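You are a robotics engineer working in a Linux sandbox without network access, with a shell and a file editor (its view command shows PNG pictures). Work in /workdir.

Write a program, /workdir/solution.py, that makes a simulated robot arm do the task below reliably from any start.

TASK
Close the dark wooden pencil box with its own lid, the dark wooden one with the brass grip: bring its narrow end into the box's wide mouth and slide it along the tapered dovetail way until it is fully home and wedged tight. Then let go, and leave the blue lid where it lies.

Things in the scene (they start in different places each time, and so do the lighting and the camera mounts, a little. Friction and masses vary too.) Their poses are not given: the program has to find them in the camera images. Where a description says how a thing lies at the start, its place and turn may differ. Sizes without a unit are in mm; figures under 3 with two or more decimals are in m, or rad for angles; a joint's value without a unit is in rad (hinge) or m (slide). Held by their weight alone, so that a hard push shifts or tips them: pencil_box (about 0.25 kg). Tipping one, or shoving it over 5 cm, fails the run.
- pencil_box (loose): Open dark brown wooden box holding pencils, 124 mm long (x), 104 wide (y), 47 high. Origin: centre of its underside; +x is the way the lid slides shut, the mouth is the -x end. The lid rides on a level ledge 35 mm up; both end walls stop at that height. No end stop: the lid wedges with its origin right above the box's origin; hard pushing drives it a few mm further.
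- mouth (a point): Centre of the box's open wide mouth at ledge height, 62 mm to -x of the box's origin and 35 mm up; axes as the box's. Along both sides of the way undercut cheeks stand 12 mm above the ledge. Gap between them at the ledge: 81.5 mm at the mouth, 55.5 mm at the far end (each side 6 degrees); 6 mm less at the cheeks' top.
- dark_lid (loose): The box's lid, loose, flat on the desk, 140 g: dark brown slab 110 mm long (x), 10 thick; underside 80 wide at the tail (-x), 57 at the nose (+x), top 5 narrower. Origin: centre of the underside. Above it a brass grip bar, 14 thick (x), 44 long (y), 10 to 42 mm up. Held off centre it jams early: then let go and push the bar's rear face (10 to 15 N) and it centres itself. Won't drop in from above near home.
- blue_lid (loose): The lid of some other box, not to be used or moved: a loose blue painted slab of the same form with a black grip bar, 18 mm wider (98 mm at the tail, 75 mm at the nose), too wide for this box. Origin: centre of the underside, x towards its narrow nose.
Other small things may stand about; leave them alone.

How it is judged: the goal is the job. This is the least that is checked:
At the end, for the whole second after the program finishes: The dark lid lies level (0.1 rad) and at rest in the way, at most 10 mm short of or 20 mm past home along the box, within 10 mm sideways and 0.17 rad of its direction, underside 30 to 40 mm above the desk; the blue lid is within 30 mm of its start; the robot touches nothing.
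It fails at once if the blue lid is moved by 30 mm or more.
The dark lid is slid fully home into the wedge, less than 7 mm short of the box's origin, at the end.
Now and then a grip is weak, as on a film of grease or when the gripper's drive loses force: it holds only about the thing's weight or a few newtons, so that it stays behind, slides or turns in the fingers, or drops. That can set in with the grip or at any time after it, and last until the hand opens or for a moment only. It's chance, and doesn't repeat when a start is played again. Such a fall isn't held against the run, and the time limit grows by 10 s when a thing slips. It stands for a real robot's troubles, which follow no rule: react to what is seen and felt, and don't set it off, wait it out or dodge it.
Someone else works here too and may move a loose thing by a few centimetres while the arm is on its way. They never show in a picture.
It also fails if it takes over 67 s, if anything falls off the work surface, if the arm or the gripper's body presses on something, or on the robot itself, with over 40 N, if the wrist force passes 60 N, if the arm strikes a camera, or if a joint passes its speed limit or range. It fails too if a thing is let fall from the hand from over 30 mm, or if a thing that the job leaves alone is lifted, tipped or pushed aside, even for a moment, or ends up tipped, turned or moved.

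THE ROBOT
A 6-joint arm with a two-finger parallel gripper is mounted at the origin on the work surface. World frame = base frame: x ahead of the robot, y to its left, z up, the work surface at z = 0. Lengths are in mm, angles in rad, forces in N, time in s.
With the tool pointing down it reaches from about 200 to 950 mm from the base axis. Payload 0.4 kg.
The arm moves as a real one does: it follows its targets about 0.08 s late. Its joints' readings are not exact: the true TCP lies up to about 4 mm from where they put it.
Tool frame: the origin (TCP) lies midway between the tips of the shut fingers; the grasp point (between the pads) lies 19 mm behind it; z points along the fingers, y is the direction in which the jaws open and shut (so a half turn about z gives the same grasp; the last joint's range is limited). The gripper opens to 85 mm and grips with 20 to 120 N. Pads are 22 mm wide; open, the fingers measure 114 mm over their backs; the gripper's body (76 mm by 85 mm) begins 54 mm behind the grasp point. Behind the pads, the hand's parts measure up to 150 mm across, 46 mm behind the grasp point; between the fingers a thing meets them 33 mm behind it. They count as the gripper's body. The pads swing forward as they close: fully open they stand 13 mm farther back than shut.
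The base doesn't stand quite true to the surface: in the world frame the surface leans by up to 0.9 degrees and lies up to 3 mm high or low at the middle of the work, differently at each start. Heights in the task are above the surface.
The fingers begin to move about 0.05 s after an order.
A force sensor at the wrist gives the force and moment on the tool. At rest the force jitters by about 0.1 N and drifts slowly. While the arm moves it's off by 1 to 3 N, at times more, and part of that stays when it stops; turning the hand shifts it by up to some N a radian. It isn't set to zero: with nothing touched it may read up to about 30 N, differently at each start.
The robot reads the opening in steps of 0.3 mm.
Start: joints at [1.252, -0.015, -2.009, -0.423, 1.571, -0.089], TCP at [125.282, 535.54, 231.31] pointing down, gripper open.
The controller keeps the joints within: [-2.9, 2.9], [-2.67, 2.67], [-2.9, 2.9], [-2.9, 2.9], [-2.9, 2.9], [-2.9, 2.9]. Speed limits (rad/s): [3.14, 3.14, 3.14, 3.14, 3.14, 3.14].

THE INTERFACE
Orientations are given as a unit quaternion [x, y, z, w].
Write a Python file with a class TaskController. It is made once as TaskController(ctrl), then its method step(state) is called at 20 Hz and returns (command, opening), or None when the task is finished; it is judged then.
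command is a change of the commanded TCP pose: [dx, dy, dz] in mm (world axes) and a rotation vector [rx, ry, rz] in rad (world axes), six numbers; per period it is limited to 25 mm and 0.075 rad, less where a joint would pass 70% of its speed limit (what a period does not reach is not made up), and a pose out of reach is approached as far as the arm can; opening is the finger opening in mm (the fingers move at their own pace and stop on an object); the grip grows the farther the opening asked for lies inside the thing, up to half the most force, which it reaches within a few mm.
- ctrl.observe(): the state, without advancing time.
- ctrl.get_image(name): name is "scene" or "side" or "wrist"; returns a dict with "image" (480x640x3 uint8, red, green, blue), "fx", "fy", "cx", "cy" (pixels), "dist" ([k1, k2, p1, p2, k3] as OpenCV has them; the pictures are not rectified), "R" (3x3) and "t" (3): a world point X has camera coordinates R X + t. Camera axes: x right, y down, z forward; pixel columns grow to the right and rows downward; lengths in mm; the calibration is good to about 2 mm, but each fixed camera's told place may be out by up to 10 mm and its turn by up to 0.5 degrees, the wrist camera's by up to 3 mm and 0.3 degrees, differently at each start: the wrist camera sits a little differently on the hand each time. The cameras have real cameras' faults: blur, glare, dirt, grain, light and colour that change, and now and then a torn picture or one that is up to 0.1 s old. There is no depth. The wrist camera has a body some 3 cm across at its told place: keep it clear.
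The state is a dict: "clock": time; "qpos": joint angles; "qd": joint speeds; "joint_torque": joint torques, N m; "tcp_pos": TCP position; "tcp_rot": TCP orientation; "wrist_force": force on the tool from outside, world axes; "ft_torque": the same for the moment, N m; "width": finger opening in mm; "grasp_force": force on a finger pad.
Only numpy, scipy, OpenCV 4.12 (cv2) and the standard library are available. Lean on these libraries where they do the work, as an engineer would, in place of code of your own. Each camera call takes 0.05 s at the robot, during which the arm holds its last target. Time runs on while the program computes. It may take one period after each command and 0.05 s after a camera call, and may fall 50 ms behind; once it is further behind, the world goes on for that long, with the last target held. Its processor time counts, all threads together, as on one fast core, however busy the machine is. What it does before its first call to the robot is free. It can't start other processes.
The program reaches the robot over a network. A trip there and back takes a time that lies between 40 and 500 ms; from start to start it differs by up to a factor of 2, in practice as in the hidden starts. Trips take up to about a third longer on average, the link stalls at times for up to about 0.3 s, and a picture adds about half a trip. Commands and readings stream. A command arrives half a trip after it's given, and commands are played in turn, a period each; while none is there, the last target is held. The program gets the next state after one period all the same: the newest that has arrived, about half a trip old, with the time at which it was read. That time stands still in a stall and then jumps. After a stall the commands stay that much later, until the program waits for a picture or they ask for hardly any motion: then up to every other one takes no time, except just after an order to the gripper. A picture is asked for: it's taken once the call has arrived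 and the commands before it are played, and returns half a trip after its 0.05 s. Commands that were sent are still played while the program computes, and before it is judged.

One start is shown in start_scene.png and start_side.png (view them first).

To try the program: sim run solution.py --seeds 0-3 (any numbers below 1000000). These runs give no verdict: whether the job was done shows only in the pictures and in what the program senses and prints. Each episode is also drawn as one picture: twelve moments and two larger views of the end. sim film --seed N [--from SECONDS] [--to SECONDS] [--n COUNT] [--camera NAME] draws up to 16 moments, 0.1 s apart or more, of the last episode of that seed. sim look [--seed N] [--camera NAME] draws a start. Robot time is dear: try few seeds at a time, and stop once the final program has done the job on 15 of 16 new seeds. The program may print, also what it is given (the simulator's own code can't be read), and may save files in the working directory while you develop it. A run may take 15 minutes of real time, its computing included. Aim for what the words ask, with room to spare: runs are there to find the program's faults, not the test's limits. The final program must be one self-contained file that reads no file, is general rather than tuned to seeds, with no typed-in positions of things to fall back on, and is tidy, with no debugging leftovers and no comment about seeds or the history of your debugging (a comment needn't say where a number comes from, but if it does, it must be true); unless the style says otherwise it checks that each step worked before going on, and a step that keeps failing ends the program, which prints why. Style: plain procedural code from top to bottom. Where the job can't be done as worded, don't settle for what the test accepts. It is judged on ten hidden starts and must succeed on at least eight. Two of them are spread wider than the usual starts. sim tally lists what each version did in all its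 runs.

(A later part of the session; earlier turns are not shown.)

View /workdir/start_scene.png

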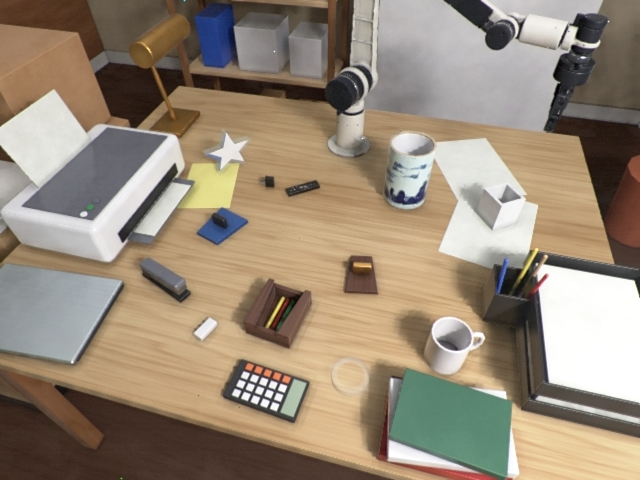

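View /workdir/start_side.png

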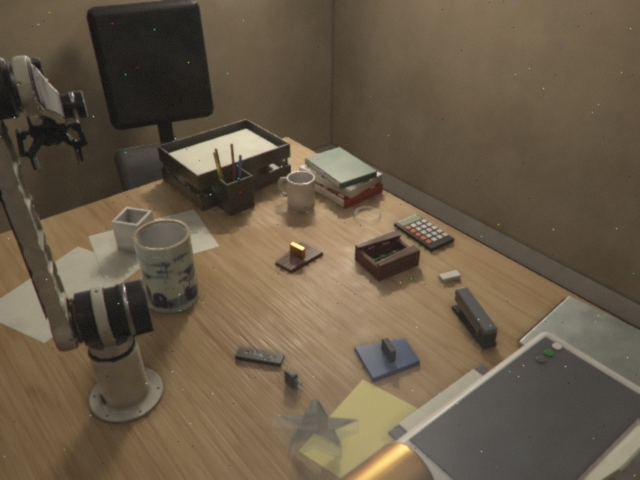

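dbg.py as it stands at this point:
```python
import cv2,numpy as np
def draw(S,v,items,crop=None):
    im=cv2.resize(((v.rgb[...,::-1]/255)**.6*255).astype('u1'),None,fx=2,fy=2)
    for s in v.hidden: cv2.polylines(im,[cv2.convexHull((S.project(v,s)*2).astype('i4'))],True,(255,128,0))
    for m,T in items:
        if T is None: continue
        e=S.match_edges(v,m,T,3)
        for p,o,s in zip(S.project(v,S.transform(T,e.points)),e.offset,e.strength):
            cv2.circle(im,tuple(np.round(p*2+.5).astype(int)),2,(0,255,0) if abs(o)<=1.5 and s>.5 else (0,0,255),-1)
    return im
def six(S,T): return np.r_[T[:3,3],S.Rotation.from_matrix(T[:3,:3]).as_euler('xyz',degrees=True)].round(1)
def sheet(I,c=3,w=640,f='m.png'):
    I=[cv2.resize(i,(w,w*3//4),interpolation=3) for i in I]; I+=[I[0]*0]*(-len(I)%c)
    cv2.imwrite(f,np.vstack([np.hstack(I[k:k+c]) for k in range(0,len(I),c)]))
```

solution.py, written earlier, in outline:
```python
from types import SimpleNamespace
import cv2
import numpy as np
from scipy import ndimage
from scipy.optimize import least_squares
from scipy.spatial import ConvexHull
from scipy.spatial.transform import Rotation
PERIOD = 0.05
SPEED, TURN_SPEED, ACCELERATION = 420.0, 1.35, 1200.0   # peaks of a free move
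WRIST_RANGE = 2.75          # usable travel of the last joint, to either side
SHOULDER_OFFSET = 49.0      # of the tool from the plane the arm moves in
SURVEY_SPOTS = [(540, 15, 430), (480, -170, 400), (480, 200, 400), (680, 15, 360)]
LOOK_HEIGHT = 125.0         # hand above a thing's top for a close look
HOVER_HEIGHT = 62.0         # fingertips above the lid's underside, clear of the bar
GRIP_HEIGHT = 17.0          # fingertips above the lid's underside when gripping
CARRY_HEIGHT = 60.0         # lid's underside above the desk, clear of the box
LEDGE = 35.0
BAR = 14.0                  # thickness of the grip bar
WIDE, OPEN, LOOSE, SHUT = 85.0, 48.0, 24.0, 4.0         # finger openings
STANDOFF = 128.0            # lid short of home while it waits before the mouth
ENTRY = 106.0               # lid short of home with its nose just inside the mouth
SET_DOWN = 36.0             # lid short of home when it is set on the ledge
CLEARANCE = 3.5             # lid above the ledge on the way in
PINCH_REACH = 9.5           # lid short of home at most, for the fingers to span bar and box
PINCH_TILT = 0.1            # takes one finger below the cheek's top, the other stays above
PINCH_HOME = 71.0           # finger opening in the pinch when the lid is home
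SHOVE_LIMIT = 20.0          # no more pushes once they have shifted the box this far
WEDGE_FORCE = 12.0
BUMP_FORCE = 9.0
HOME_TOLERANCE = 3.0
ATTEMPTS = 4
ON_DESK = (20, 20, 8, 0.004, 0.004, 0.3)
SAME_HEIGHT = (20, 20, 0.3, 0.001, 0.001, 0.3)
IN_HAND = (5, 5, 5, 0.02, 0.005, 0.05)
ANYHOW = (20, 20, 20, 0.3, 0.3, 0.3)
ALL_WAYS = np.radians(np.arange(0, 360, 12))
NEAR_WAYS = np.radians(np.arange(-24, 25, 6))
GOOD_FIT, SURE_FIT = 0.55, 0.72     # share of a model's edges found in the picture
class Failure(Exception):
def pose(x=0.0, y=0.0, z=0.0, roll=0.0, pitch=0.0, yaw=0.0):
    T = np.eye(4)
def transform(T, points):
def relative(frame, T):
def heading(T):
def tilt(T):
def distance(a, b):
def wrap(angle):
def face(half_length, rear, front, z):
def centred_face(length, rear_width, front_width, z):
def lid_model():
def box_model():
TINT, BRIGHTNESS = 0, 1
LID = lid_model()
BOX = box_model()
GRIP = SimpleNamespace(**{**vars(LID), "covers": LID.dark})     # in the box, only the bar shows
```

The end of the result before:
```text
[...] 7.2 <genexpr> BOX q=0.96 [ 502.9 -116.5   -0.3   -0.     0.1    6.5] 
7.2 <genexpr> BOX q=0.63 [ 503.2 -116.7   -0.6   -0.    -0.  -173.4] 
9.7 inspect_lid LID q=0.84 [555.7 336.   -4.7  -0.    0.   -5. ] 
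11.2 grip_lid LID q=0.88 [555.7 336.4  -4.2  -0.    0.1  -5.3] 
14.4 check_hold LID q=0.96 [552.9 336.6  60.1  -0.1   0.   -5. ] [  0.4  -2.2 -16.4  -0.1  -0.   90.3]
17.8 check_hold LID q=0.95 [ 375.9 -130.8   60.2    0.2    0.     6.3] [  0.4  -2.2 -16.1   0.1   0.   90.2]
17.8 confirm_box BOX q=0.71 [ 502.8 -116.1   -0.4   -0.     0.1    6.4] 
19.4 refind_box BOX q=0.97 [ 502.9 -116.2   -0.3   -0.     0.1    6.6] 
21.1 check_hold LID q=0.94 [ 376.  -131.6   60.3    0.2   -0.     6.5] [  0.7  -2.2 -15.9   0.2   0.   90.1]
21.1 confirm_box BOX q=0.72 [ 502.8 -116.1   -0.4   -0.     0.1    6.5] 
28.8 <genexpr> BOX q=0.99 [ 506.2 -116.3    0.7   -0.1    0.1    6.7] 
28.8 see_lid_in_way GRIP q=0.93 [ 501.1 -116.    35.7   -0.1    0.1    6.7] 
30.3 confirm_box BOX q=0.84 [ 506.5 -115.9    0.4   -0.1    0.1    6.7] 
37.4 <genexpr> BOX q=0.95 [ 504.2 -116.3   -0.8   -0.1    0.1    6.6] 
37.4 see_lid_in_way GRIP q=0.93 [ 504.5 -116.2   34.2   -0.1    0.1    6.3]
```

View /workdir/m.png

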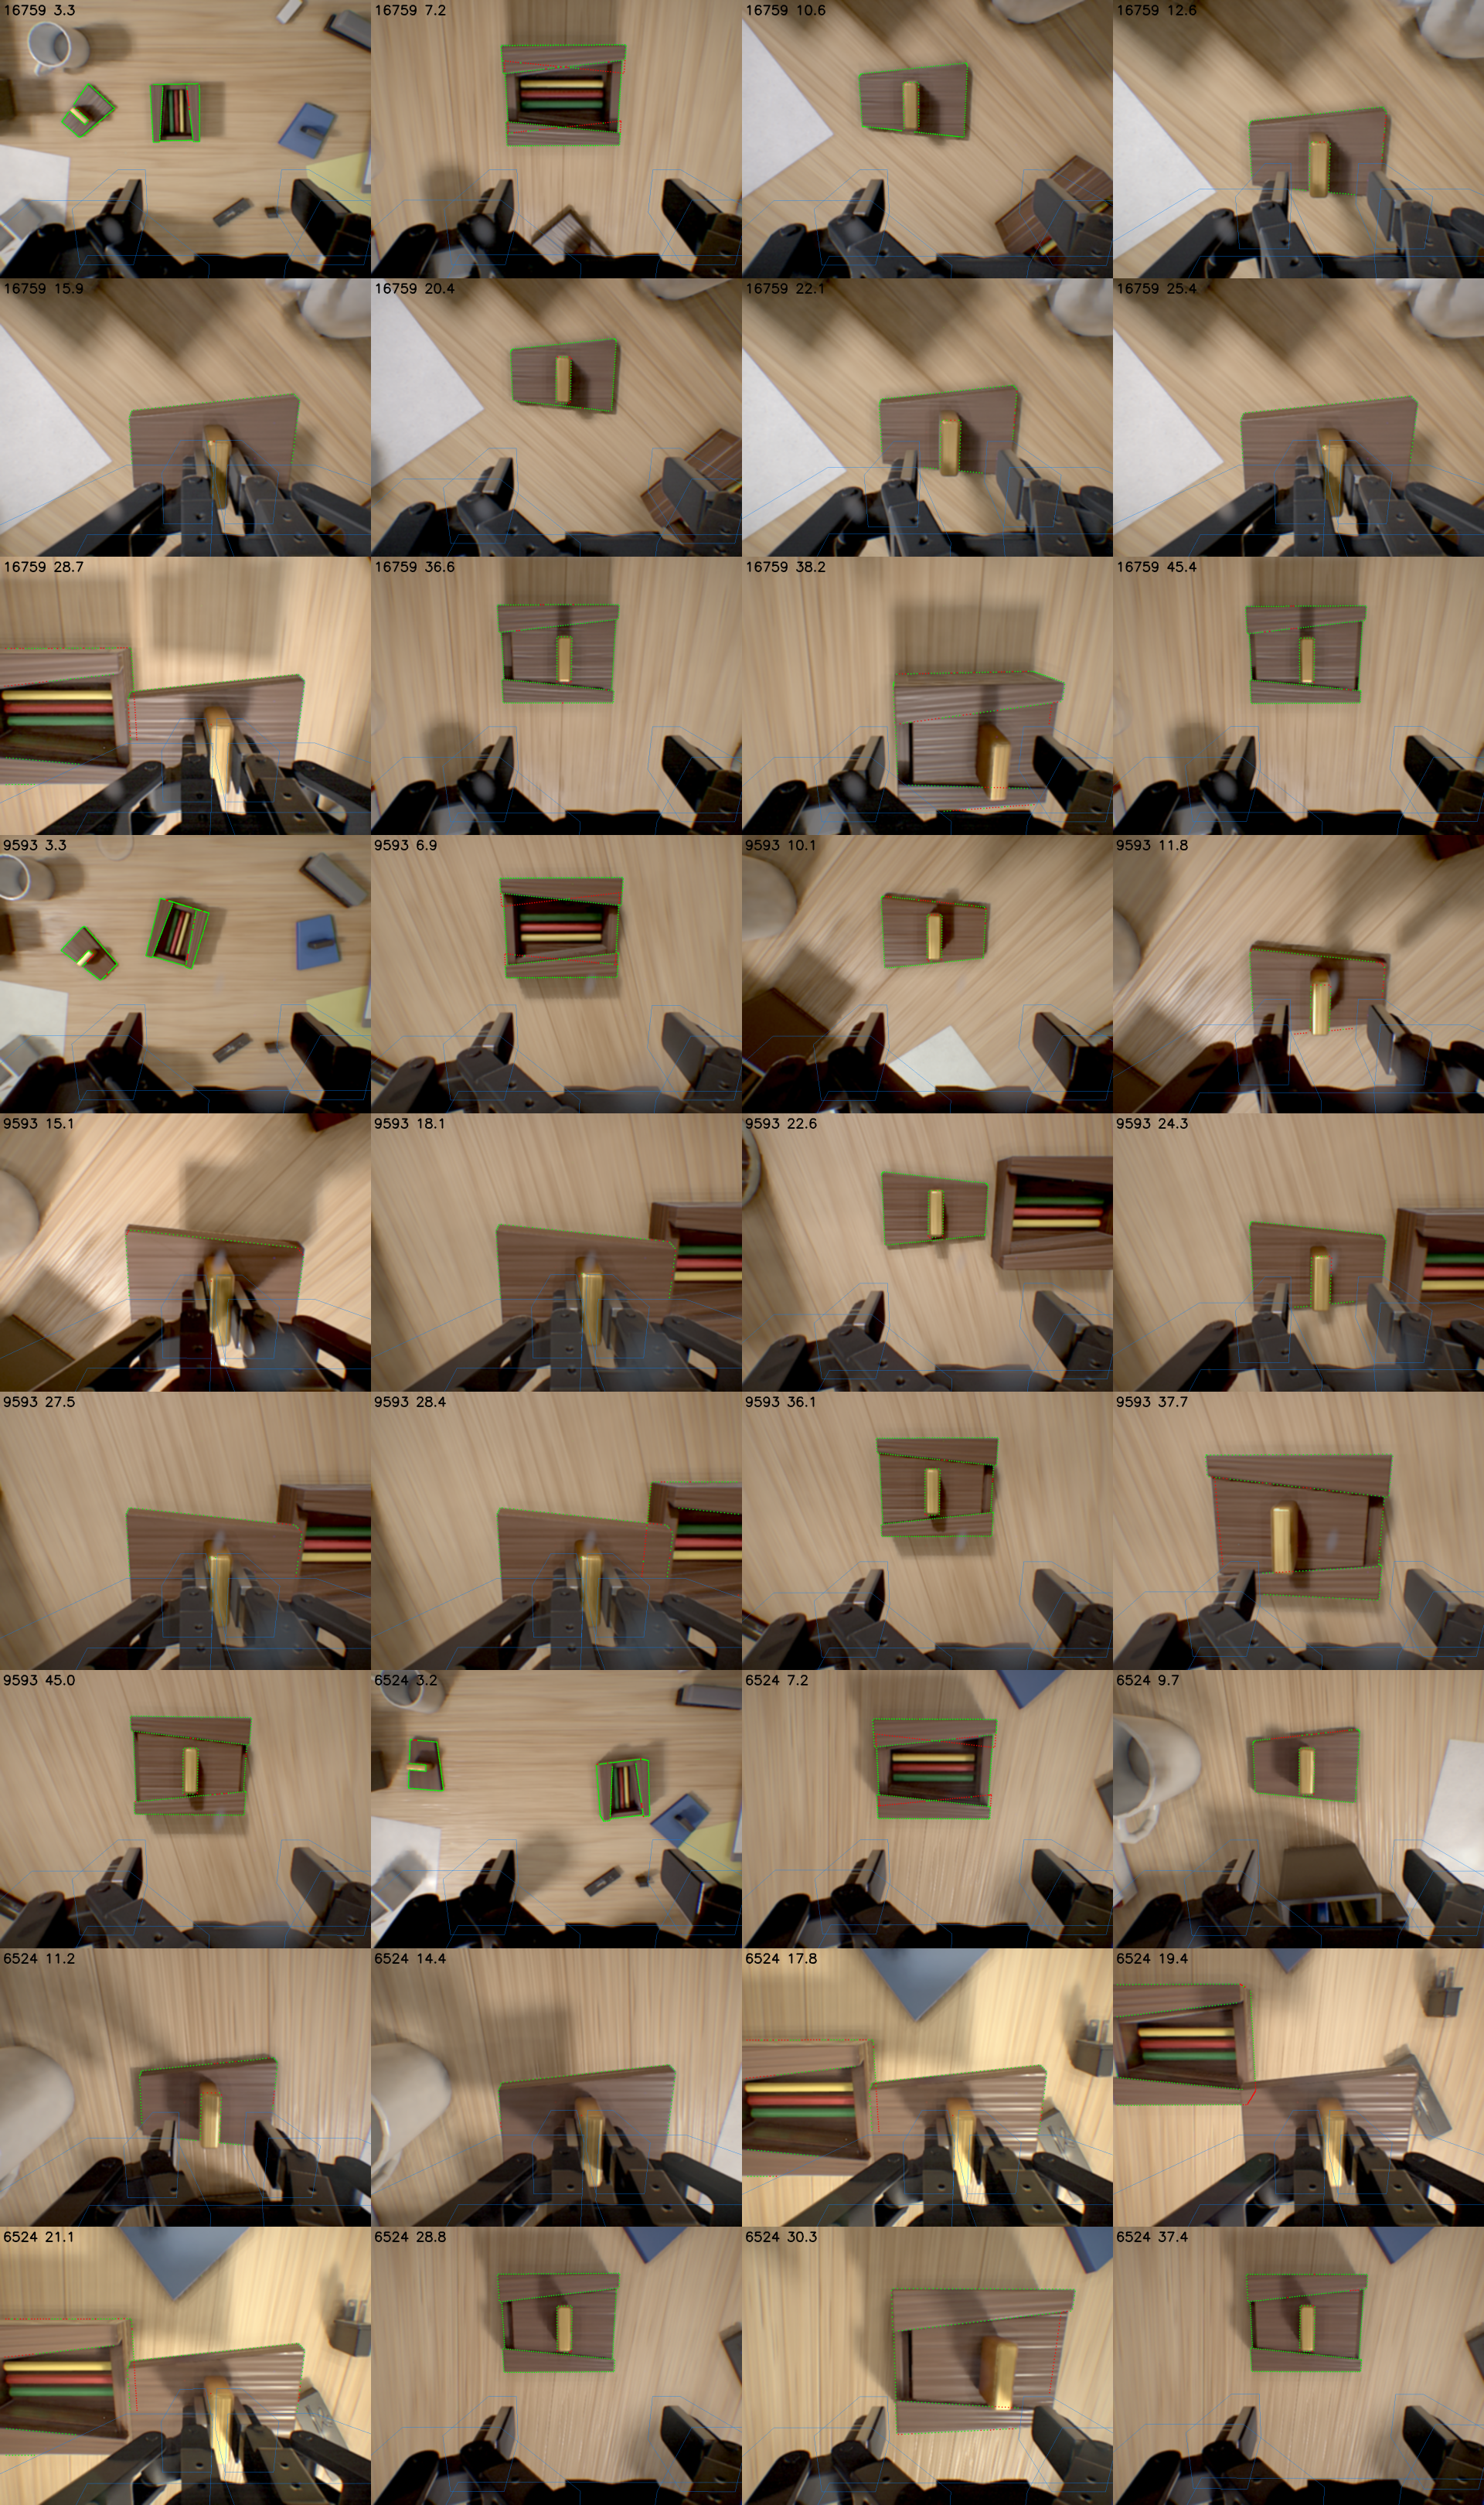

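```bash
cd /workdir; cat > t4.py <<'E'
import solution as S,pickle,numpy as np,cv2
from dbg import *
np.set_printoptions(suppress=True,linewidth=200,precision=2)
I=[]
for k,i in [(9593,2),(9593,3),(9593,4),(6524,2),(6524,5),(16759,8)]:
    d=pickle.load(open(f'data/r{k}.pk','rb'))['views'][i];v=S.make_view(d['shot'],d['hand'],d['width'])
    g=v.colour[...,1]
    I+=[np.clip(v.colour[...,::-1]*180,0,255).astype('u1')]+[cv2.cvtColor(np.clip(x*150+120,0,255).astype('u1'),8) for x in (v.layers[0],np.minimum(v.layers[0],2.5*g-.8).clip(-.4))]
    if (k,i)==(9593,4): print(np.c_[v.colour[196:220,280],v.layers[0][196:220,280]])
sheet(I)
E
python3 t4.py
```

View /workdir/m.png

```text
[[ 1.18  1.2   1.27  0.46]
 [ 0.83  0.78  0.79  0.23]
 [ 0.6   0.49  0.4   0.14]
 [ 0.53  0.41  0.29  0.17]
 [ 0.53  0.4   0.28  0.18]
 [ 0.51  0.38  0.25  0.15]
 [ 0.49  0.35  0.21  0.13]
 [ 0.5   0.37  0.22  0.19]
 [ 0.53  0.41  0.28  0.26]
 [ 0.54  0.42  0.3   0.22]
 [ 0.53  0.4   0.28  0.13]
 [ 0.55  0.41  0.3   0.03]
 [ 0.61  0.47  0.4  -0.08]
 [ 0.68  0.55  0.53 -0.13]
 [ 0.75  0.63  0.65 -0.16]
 [ 0.79  0.7   0.74 -0.13]
 [ 0.8   0.71  0.77 -0.12]
 [ 0.8   0.7   0.76 -0.13]
 [ 0.79  0.7   0.74 -0.12]
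 [ 0.79  0.7   0.74 -0.1 ]
 [ 0.79  0.7   0.74 -0.09]
 [ 0.79  0.7   0.74 -0.09]
 [ 0.79  0.7   0.75 -0.09]
 [ 0.79  0.71  0.75 -0.09]]
```

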